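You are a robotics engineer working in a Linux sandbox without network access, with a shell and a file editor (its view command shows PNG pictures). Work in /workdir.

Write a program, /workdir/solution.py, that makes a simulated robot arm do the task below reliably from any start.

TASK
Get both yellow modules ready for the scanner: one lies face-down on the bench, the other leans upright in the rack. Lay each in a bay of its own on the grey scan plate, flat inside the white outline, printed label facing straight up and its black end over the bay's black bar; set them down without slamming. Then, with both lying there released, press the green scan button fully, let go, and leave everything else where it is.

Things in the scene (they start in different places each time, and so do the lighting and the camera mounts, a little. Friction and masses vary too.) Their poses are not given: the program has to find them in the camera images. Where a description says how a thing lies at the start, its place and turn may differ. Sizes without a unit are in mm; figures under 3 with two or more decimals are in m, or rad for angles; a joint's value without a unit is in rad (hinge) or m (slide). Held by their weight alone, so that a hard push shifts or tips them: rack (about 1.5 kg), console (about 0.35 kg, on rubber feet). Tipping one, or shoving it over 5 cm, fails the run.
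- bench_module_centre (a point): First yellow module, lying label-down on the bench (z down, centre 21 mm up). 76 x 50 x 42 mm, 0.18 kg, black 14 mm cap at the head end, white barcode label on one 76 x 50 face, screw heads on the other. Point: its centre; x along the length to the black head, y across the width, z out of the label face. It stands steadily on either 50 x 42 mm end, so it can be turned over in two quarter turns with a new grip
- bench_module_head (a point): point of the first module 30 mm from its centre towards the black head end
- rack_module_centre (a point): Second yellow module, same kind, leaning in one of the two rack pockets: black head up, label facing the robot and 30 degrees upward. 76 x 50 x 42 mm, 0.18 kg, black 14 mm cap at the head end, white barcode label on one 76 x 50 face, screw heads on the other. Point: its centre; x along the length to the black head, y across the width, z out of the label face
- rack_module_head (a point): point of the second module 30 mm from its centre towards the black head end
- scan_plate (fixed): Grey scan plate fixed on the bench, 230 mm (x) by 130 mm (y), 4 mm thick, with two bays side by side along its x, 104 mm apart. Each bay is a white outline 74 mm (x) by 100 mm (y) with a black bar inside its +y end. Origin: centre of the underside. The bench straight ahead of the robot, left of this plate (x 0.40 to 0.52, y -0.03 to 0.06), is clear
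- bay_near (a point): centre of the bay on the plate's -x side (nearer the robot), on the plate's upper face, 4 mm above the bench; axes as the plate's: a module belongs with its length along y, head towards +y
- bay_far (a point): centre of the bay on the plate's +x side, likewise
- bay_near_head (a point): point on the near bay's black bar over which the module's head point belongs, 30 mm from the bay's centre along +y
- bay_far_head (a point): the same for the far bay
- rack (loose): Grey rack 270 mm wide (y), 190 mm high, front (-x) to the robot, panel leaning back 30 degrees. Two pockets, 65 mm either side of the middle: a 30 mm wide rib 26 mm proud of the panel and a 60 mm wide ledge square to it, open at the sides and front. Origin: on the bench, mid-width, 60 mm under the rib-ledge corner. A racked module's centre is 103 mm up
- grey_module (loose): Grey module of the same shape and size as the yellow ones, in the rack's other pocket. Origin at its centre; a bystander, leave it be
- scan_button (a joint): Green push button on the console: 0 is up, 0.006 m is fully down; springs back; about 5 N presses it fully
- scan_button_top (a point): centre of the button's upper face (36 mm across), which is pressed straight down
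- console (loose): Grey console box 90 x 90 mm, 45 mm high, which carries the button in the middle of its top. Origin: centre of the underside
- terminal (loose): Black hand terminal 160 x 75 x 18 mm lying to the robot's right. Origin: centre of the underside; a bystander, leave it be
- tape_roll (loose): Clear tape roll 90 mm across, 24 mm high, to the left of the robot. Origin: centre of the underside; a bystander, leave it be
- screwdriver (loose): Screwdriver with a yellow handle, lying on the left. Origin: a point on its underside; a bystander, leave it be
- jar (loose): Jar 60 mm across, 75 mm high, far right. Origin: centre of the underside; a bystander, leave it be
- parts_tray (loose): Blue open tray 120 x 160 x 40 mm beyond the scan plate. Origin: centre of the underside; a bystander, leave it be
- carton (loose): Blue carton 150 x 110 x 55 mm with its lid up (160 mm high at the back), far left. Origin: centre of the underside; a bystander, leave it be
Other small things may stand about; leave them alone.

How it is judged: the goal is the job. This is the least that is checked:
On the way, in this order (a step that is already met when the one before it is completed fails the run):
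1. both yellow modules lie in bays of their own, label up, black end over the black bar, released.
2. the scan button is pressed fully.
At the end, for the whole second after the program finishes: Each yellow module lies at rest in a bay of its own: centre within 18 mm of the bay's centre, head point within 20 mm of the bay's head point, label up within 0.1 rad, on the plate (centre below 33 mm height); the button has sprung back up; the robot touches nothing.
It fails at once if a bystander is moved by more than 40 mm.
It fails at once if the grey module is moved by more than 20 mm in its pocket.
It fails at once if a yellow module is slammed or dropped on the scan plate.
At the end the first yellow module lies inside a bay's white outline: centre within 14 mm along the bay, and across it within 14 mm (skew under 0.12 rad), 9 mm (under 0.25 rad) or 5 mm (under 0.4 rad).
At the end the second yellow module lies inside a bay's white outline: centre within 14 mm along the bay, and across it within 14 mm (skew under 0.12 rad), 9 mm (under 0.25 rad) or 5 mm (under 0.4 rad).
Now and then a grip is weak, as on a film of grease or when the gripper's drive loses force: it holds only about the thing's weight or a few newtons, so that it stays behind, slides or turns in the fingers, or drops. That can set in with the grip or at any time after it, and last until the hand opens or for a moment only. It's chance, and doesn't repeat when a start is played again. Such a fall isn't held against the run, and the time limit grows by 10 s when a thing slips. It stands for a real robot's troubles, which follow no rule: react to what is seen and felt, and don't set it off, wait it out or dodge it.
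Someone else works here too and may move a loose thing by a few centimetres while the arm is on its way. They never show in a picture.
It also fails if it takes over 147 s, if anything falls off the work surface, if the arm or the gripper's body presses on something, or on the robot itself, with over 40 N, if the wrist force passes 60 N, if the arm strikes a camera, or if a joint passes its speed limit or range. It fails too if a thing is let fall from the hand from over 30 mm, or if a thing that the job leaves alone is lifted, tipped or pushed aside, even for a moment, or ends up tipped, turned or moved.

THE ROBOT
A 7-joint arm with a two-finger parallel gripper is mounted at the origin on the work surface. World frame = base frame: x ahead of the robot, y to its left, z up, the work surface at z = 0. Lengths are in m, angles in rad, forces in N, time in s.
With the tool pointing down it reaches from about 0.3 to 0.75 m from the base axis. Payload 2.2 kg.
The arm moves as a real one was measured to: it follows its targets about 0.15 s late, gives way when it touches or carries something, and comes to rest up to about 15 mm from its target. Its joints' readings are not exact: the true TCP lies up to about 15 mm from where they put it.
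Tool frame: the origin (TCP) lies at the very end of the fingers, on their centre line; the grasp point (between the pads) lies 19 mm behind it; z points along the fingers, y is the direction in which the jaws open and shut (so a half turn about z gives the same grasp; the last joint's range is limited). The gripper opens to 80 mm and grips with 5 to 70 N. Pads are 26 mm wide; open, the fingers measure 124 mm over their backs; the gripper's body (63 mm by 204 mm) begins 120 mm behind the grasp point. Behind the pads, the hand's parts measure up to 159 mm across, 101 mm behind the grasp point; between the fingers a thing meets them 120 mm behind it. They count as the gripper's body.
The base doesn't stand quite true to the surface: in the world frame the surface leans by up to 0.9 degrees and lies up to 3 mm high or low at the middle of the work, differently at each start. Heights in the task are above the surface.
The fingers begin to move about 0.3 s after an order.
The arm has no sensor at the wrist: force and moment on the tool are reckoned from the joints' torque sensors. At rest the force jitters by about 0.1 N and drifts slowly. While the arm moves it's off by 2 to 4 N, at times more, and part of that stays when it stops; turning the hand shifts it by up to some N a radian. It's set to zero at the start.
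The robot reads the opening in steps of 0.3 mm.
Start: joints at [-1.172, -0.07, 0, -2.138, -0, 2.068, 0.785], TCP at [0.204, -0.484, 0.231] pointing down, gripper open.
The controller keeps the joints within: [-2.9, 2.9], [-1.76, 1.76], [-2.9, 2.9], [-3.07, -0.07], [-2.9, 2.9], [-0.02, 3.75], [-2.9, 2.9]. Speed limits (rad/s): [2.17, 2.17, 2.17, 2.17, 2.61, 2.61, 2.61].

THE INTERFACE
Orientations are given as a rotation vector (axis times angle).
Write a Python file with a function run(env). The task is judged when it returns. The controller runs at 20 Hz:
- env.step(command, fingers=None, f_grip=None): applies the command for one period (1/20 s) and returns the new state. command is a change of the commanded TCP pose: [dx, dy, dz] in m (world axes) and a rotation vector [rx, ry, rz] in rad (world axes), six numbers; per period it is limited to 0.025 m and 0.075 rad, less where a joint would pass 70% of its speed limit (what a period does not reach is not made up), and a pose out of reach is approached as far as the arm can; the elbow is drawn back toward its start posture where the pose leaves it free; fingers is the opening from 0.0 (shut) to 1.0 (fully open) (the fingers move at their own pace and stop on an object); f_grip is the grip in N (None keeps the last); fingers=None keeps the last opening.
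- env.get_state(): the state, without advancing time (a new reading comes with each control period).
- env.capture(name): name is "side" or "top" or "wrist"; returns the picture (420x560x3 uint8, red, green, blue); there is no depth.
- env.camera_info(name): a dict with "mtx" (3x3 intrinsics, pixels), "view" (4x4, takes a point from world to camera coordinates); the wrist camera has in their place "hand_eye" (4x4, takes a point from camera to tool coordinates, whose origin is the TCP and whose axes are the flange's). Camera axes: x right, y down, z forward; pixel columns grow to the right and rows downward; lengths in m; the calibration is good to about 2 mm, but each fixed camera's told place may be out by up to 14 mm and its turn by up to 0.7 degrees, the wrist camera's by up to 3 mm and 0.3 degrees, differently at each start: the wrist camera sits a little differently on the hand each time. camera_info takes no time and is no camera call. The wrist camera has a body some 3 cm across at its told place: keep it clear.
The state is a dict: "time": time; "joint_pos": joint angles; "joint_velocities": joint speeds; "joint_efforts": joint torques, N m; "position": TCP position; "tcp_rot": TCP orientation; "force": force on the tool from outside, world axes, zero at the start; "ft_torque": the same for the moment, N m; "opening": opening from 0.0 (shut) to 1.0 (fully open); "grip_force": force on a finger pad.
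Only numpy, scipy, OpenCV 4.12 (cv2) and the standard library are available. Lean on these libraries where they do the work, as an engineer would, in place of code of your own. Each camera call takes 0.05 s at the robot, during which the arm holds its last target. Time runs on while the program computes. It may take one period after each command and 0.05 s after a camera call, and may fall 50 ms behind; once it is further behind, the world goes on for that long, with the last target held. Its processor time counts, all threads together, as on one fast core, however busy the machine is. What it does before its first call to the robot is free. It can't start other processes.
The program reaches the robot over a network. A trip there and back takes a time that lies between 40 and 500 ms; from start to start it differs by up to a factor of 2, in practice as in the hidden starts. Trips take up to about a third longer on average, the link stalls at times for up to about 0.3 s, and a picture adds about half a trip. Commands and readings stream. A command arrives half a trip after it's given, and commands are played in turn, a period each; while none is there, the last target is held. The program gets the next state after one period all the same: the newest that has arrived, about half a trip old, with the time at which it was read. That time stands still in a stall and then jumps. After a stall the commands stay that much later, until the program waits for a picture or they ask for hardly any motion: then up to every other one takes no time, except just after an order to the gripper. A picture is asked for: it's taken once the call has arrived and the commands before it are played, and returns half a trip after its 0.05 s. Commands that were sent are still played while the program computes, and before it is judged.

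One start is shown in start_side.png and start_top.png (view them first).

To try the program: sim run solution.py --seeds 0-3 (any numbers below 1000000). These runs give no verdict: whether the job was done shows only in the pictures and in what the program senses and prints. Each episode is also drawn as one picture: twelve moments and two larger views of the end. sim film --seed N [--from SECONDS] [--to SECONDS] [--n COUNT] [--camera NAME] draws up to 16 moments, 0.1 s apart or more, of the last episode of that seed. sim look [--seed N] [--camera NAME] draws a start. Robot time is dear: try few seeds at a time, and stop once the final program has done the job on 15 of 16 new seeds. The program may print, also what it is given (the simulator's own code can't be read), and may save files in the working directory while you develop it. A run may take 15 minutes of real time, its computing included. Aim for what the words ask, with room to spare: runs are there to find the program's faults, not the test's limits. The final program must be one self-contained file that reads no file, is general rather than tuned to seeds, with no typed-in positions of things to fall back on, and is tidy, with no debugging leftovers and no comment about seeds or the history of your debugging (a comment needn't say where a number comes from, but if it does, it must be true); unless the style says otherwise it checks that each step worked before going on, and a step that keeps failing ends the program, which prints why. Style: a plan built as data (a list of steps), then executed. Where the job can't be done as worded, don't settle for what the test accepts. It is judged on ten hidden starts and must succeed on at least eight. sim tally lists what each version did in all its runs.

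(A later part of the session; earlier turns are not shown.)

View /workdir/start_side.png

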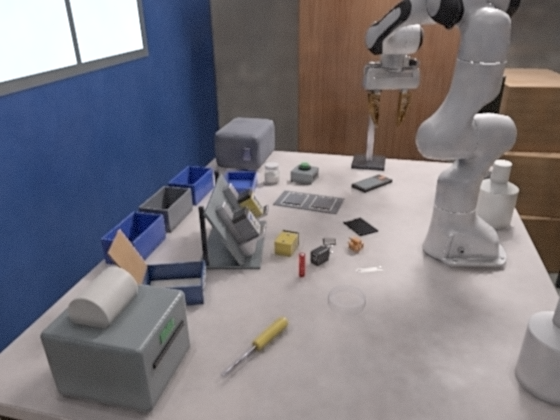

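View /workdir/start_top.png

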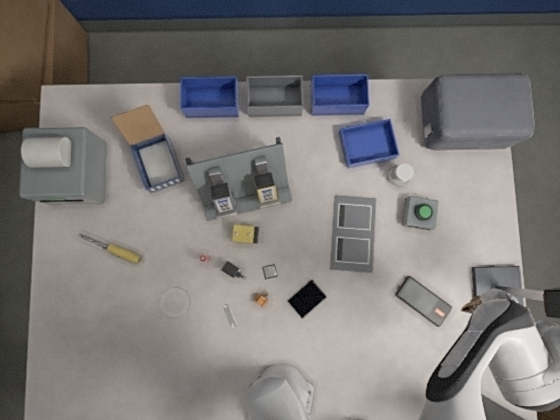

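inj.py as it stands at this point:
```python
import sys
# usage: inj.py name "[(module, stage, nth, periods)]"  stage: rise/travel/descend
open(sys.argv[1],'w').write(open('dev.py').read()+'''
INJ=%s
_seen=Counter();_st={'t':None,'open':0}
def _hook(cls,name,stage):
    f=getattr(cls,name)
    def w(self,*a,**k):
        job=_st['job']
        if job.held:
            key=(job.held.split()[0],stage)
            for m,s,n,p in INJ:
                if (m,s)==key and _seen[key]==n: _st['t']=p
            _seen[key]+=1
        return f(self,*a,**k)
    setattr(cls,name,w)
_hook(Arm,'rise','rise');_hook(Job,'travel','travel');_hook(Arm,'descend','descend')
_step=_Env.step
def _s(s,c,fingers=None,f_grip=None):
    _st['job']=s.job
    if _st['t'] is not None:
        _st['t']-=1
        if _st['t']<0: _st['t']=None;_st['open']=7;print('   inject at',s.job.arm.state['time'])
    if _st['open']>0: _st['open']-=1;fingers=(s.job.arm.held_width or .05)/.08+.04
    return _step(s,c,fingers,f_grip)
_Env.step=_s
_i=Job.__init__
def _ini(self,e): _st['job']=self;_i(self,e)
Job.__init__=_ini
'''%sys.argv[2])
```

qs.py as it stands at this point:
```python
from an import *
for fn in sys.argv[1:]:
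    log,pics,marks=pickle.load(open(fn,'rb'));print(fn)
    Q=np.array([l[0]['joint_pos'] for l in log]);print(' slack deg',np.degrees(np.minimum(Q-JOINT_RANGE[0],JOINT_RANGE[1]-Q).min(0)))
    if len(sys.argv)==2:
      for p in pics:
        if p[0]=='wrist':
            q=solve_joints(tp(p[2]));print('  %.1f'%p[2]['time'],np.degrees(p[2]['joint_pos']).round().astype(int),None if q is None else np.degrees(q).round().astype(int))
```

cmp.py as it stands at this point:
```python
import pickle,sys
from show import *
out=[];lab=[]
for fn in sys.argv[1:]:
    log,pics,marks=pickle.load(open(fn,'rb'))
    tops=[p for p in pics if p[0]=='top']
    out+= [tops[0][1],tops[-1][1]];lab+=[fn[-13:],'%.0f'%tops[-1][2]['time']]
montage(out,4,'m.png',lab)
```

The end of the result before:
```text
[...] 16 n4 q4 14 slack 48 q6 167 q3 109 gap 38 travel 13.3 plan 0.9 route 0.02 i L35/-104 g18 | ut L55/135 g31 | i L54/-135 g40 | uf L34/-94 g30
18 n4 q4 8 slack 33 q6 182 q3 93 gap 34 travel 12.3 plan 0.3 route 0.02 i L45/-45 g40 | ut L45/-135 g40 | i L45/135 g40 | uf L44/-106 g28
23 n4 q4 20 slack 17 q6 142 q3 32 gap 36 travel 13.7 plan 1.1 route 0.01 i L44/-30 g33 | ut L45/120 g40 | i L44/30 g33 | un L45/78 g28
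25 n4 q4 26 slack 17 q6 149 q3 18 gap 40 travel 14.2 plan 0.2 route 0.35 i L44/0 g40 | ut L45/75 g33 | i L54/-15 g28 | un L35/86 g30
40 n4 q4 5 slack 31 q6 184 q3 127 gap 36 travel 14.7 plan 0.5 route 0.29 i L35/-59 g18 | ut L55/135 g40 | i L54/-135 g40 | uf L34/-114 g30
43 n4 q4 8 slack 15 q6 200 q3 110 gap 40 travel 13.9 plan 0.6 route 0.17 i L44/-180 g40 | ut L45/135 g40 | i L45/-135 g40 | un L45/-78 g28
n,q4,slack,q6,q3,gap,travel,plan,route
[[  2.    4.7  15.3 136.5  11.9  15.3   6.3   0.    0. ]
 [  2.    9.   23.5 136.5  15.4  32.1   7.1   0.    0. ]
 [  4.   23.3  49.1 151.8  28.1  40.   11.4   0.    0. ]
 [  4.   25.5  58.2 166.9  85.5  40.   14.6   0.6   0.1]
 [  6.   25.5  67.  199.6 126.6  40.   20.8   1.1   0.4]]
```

```bash
cd /workdir && python3 an.py d/r_224912504.pkl 10 100 2>/dev/null| cut -c1-200
```

View /workdir/m.png

View /workdir/m2.png

```text
10.8 wrist tool [548.5 186.1 116.    4.8 -33.1  10.5] op 79.8 F 0
      mod 151  0.12s ['[549.8 188.6 108.8] [-58.7  -0.1   9. ]'] exp [549.3 188.7 107.4] [-58.5  -0.5   9.3]
15.3 wrist tool [554.7 190.6 182.4   5.1 -33.1   7.8] op 46.5 F 40
      mod 36 held 0.16s ['[-28.5   1.1  20.8] [155.    0.1 179.2]'] exp [ 0.5 -0.  -5. ] [ 155.    0. -180.]
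22.3 wrist tool [566.2 193.6 226.5   5.6 -33.9   8.3] op 79.8 F 0
      mod 151  0.10s ['[553.6 191.2 108.3] [-59.   -0.3   8.2]'] exp [550.3 189.5 107.7] [-59.7  -0.1   8.9]
24.6 wrist tool [554.2 189.5 188.2   4.3 -33.8   8.4] op 79.8 F 0
      mod 151  0.13s ['[553.6 191.5 107.8] [-58.2  -0.5   8. ]'] exp [553.6 191.2 108.3] [-59.   -0.3   8.2]
26.9 wrist tool [556.9 190.4 113.8   3.8 -33.1   8.1] op 79.8 F 0
      mod 151  0.12s ['[553.8 190.7 107.4] [-58.7  -0.4   7.9]'] exp [553.6 191.5 107.8] [-58.2  -0.5   8. ]
31.0 wrist tool [556.9 191.5 182.8   4.2 -33.2   8. ] op 47.5 F 40
      mod 36 held 0.02s ['[-0.2  0.5 -4. ] [155.  -0. 180.]'] exp [-0.6 -0.  -3.8] [ 155.    0. -180.]
34.6 wrist tool [ 577.7 -196.5   88.2  -23.1   -1.4   89.1] op 47.5 F 40
      mod 36 held 0.02s ['[-0.1  0.4 -4. ] [ 154.9   -0.  -180. ]'] exp [-0.2  0.5 -4. ] [155.  -0. 180.]
      plate [ 525.2 -192.5   10.1] [-0.8 -0.3 -1.4]
41.5 wrist tool [ 579.7 -198.6   91.4  -26.4   -0.6   88.5] op 79.8 F 0
      mod 151  0.13s ['[ 577.1 -194.1   32.7] [ 2.  -0.8 88.6]'] exp [ 576.3 -194.2   31.2] [ 0.8 -0.9 88.6]
      plate [ 525.  -192.5   10.3] [-0.9 -0.5 -1.5]
44.9 wrist tool [390.7 229.9  86.5 -37.5 -18.9 113.9] op 79.8 F 0
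      mod 151  0.13s ['[381.2 236.3  21.5] [179.2  -0.9 112.6]'] exp [388.6 232.7  27.8] [179.8  -0.6 112.9]
47.0 wrist tool [381.9 231.   28.7 -40.8 -18.  112.4] op 79.8 F 0
      mod 151  0.14s ['[380.9 236.6  20.5] [179.1  -1.1 112.6]'] exp [381.2 236.3  21.5] [179.2  -0.9 112.6]
50.9 wrist tool [384.  234.7  76.9 -40.4 -18.  112. ] op 47.8 F 40
      mod 36 held 0.02s ['[ 2.   0.4 -4.4] [-44.9  -0.  180. ]'] exp [ 1.2 -0.  -4.3] [-45.   0. 180.]
57.3 wrist tool [384.3  19.4 240.2  -1.5  -0.8   2.5] op 79.8 F 0
      mod 151  0.20s ['[349.6  58.1  29.2] [-172.6  -88.6  140.3]', '[ 579.6 -201.6   26.9] [ 0.1 -0.4 88. ]'] 
62.2 wrist tool [349.2  56.2  93.3 -22.4 -18.6 132.6] op 79.8 F 0
      mod 151  0.23s ['[348.4  59.5  27.2] [-177.9  -85.3  135.8]'] exp [349.6  58.1  29.2] [-172.6  -88.6  140.3]
64.5 wrist tool [350.   55.5  32.3 -29.  -21.4 135.7] op 79.8 F 0
      mod 151  0.23s ['[348.6  59.   26.9] [-177.6  -84.5  135.5]'] exp [348.4  59.5  27.2] [-177.9  -85.3  135.8]
68.5 wrist tool [353.1  56.3  88.  -28.9 -21.2 134.9] op 39.9 F 40
      mod 36 held 0.02s ['[ 1.8  0.5 -4.5] [-89.9  55.  -90.1]'] exp [ 0.9  0.  -4.4] [-90.  55. -90.]
73.1 wrist tool [479.3  23.2 130.5 -31.7 -42.5 -14.9] op 39.9 F 40
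      mod 36 held 0.02s ['[ 2.1  0.8 -4.9] [-89.9  55.1 -90.1]'] exp [ 1.8  0.5 -4.5] [-89.9  55.  -90.1]
83.7 wrist tool [481.4  30.8 115.5 -27.3 -47.4 -29.8] op 79.8 F 0
      mod 151  0.22s ['[480.3  28.7  43.3] [  90.5    1.1 -120.7]'] exp [484.4  23.9  42.5] [  90.4    2.3 -119.8]
87.6 wrist tool [ 464.7  -24.   115.7   45.9  -29.3 -118.1] op 79.8 F 0
      mod 151  0.13s ['[476.   23.2  36.8] [  90.5    0.9 -120.2]'] exp [480.3  28.7  43.3] [  90.5    1.1 -120.7]
90.3 wrist tool [ 479.4   24.7   41.9   47.1  -28.5 -119.9] op 79.8 F 0
      mod 151  0.15s ['[479.1  27.   41. ] [  88.9    1.3 -120.5]'] exp [476.   23.2  36.8] [  90.5    0.9 -120.2]
94.3 wrist tool [ 480.5   28.8  111.8   45.1  -27.8 -119.8] op 47.5 F 40
      mod 36 held 0.03s ['[-1.7  0.4 -4.8] [-145.1   -0.   180. ]'] exp [-0.3 -0.  -5. ] [-145.    0. -180.]
99.8 wrist tool [ 474.  -159.6   85.9   33.4   -2.4   88.1] op 47.5 F 40
      mod 36 held 0.02s ['[-1.8  0.3 -5. ] [-145.   -0.  180.]'] exp [-1.7  0.4 -4.8] [-145.1   -0.   180. ]
      plate [ 524.  -202.8   14.4] [-0.9 -0.5 -2. ]
```

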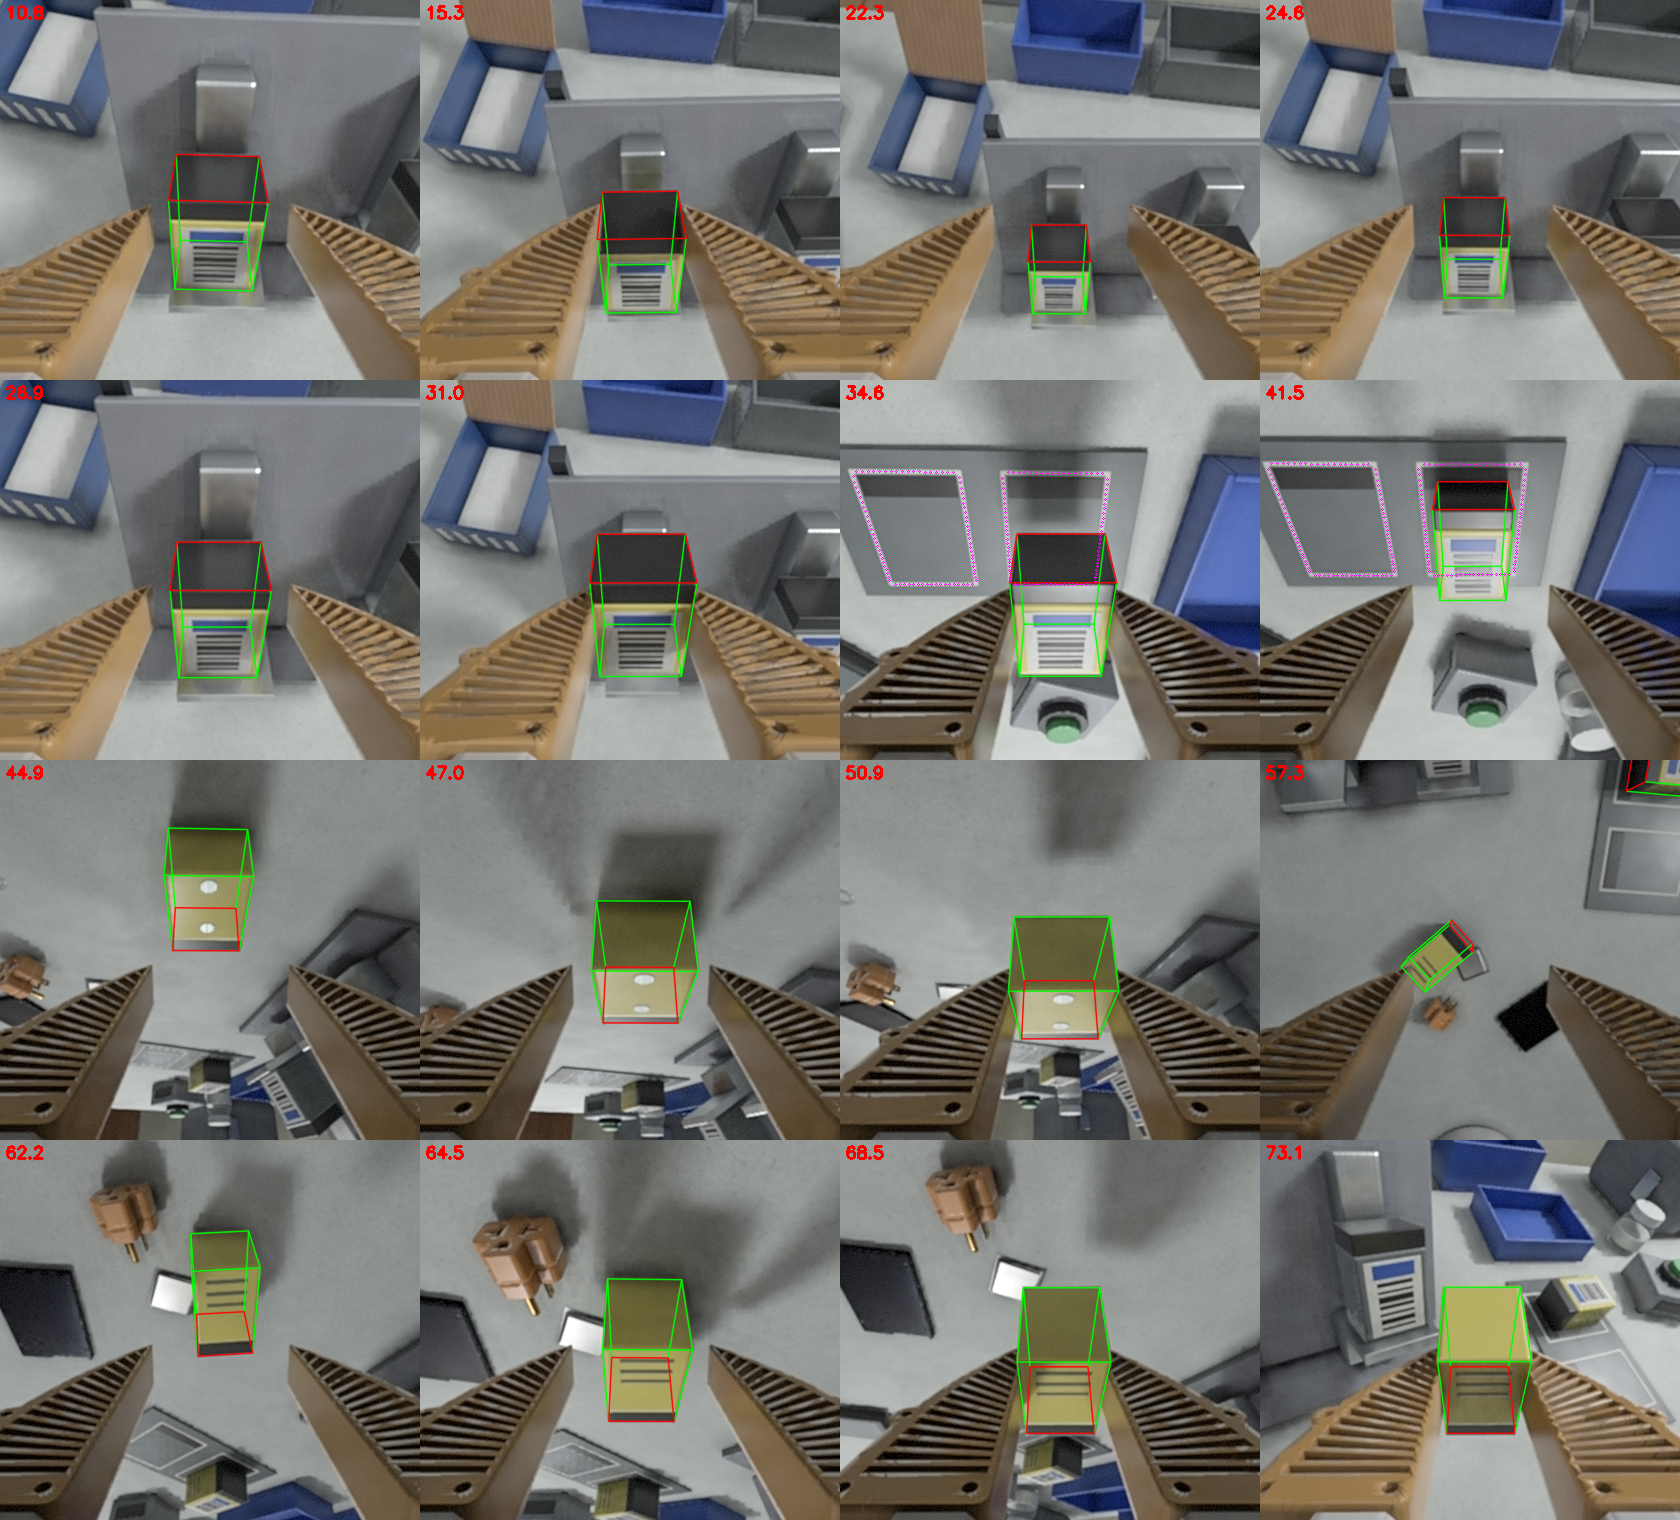

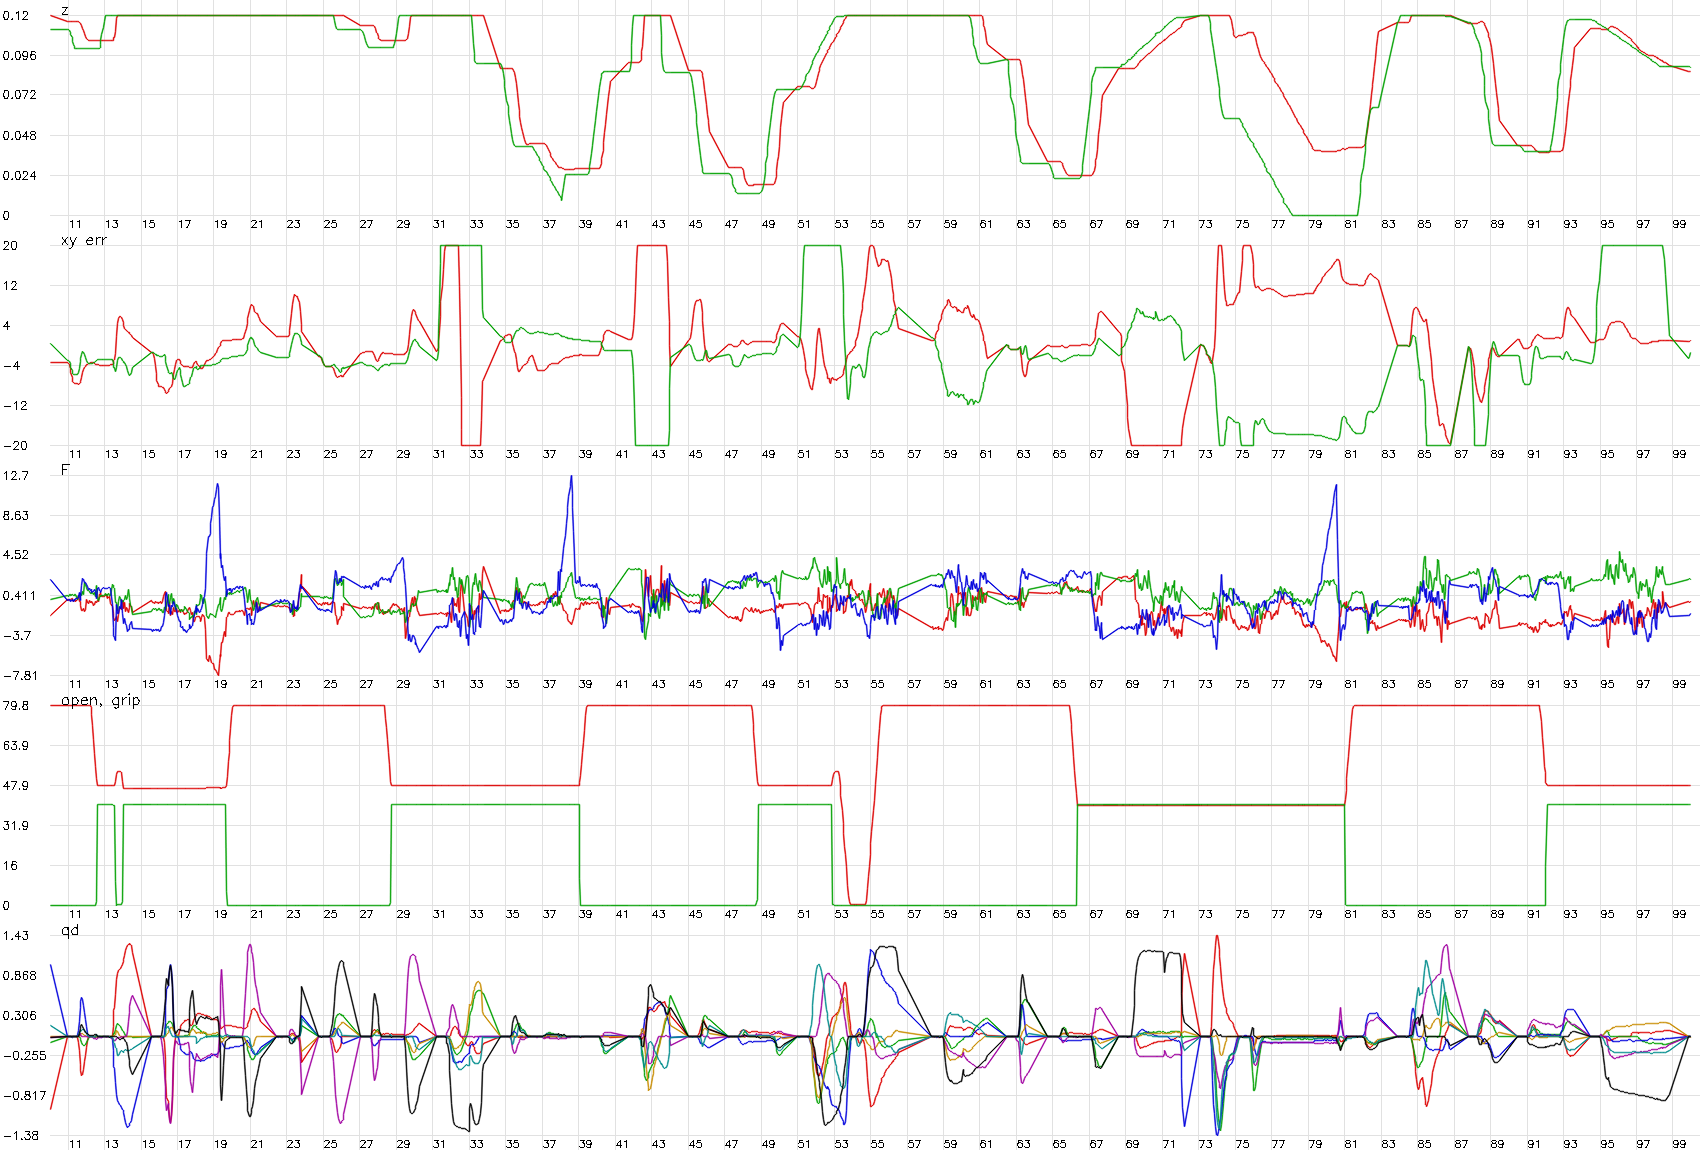

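```bash
cd /workdir && mv d/r_* old/; python3 inj.py injB.py '[("rack","travel",0,22),("bench","descend",0,4)]'; sim run injB.py --seeds 13 | cut -c1-200; sim run dev.py --seeds 11,16,28 | cut -c1-200; sim tally | tail -3; python3 qs.py d/r_*; python3 cmp.py d/r_*.pkl
```

View /workdir/m.png

```text
seed 13: ran (83.13 s, 6.26 s of it while the program computed)
  peaks (forces smoothed over 0.04 s; joint_speed as a share of its limit): {'wrist_N': 12.88, 'joint_speed': 0.6}; upsets: ['bench_module was moved 32 mm at 10.2 s']
  printed:
      0.0 s  survey_bench
      0.4 s  survey_plate
      3.6 s  survey_rack
      5.7 s  pick rack module
     17.3 s  put rack module -> far bay
       inject at 19.0333
     20.3 s  put rack module -> far bay failed: the module slipped out of the fingers
     20.8 s  search rack module
     23.4 s  pick rack module
     32.3 s  put rack module -> turning spot
     43.1 s  pick rack module
     52.2 s  put rack module -> far bay
     62.6 s  pick bench module
     67.2 s  pick bench module failed: the module isn't where it was
     67.9 s  search bench module
     73.5 s  plan failed: there is no way to a bay that keeps the hand clear
     74.5 s  search bench module
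     75.9 s  plan failed: there is no way to a bay that keeps the hand clear
     76.9 s  search bench module
     78.3 s  plan failed: there is no way to a bay that keeps the hand clear
     79.2 s  search bench module
     80.6 s  plan failed: there is no way to a bay that keeps the hand clear
    Giving up: 'plan' keeps failing: there is no way to a bay that keeps the hand clear
    /workdir/d/r_225446118.pkl lag 12
seed 13 drawn, picture: /workdir/pics/film_21_13.png
1 run
seed 11: ran (72.98 s, 3.81 s of it while the program computed)
  peaks (forces smoothed over 0.04 s; joint_speed as a share of its limit): {'wrist_N': 17.89, 'joint_speed': 0.56}
  printed:
      0.0 s  survey_bench
      0.3 s  survey_plate
      2.9 s  survey_rack
      5.2 s  pick rack module
     14.3 s  put rack module -> near bay
     23.0 s  pick bench module
     31.6 s  put bench module -> turning spot
     41.4 s  pick bench module
     50.1 s  put bench module -> far bay
     60.0 s  inspect
    rack module: in the near bay, -0.1 mm along, -1.8 mm across, +0.002 rad skew
    bench module: in the far bay, +1.5 mm along, +2.1 mm across, +0.015 rad skew
     63.2 s  press
    button: pressed to its stop with 17 N, and let go
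     71.0 s  done
    /workdir/d/r_225529789.pkl lag 10
seed 16: ran (89.68 s, 3.27 s of it while the program computed)
  peaks (forces smoothed over 0.04 s; joint_speed as a share of its limit): {'wrist_N': 19.73, 'joint_speed': 0.52}; upsets: ['bench_module was moved 20 mm at 4.4 s']
  printed:
      0.0 s  survey_bench
      0.4 s  survey_plate
      3.0 s  survey_rack
      5.3 s  pick rack module
     13.7 s  put rack module -> far bay
     22.8 s  pick bench module
     31.1 s  put bench module -> turning spot
     39.4 s  pick bench module
     47.4 s  put bench module -> turning spot
     57.4 s  pick bench module
     66.5 s  put bench module -> near bay
     76.1 s  inspect
    rack module: in the far bay, -1.9 mm along, -1.2 mm across, -0.001 rad skew
    bench module: in the near bay, +1.0 mm along, -0.5 mm across, +0.011 rad skew
     79.4 s  press
    button: pressed to its stop with 18 N, and let go
     87.7 s  done
    /workdir/d/r_225539696.pkl lag 11
seed 28: ran (105.52 s, 5.74 s of it while the program computed)
  peaks (forces smoothed over 0.04 s; joint_speed as a share of its limit): {'wrist_N': 18.52, 'joint_speed': 0.52}
  printed:
      0.0 s  survey_bench
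      0.6 s  survey_plate
      3.1 s  survey_rack
      5.8 s  pick rack module
     16.8 s  put rack module -> near bay
     26.5 s  pick bench module
     36.5 s  put bench module -> turning spot
     48.3 s  pick bench module
     59.2 s  put bench module -> turning spot
     69.6 s  pick bench module
     79.8 s  put bench module -> far bay
     90.7 s  inspect
    rack module: in the near bay, +1.6 mm along, -0.9 mm across, +0.015 rad skew
    bench module: in the far bay, +3.4 mm along, +1.0 mm across, +0.033 rad skew
     94.3 s  press
    button: pressed to its stop with 19 N, and let go
    103.2 s  done
    /workdir/d/r_225555621.pkl lag 14
seed 11 drawn, picture: /workdir/pics/film_24_11.png
seed 16 drawn, picture: /workdir/pics/film_24_16.png
seed 28 drawn, picture: /workdir/pics/film_24_28.png
3 run
version 11, injB.py: 1 runs, on seeds 13; peak wrist force 13 N, highest fall 60 mm, largest shift of a thing to be left alone 6 mm
version 12, dev.py: 3 runs, on seeds 11,16,28; peak wrist force 20 N, highest fall 0 mm, largest shift of a thing to be left alone 0 mm
The program as it stands hasn't run.
d/r_225446118.pkl
 slack deg [ 99.   39.9 107.7  16.6  49.   50.3  55.4]
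d/r_225529789.pkl
 slack deg [85.8 46.8 55.5 13.6 94.3 56.4 73.7]
d/r_225539696.pkl
 slack deg [ 99.   62.5 119.7  21.3  94.2  55.4  53.5]
d/r_225555621.pkl
 slack deg [ 99.   45.9 120.9  10.2  66.4  35.7  50.5]
```

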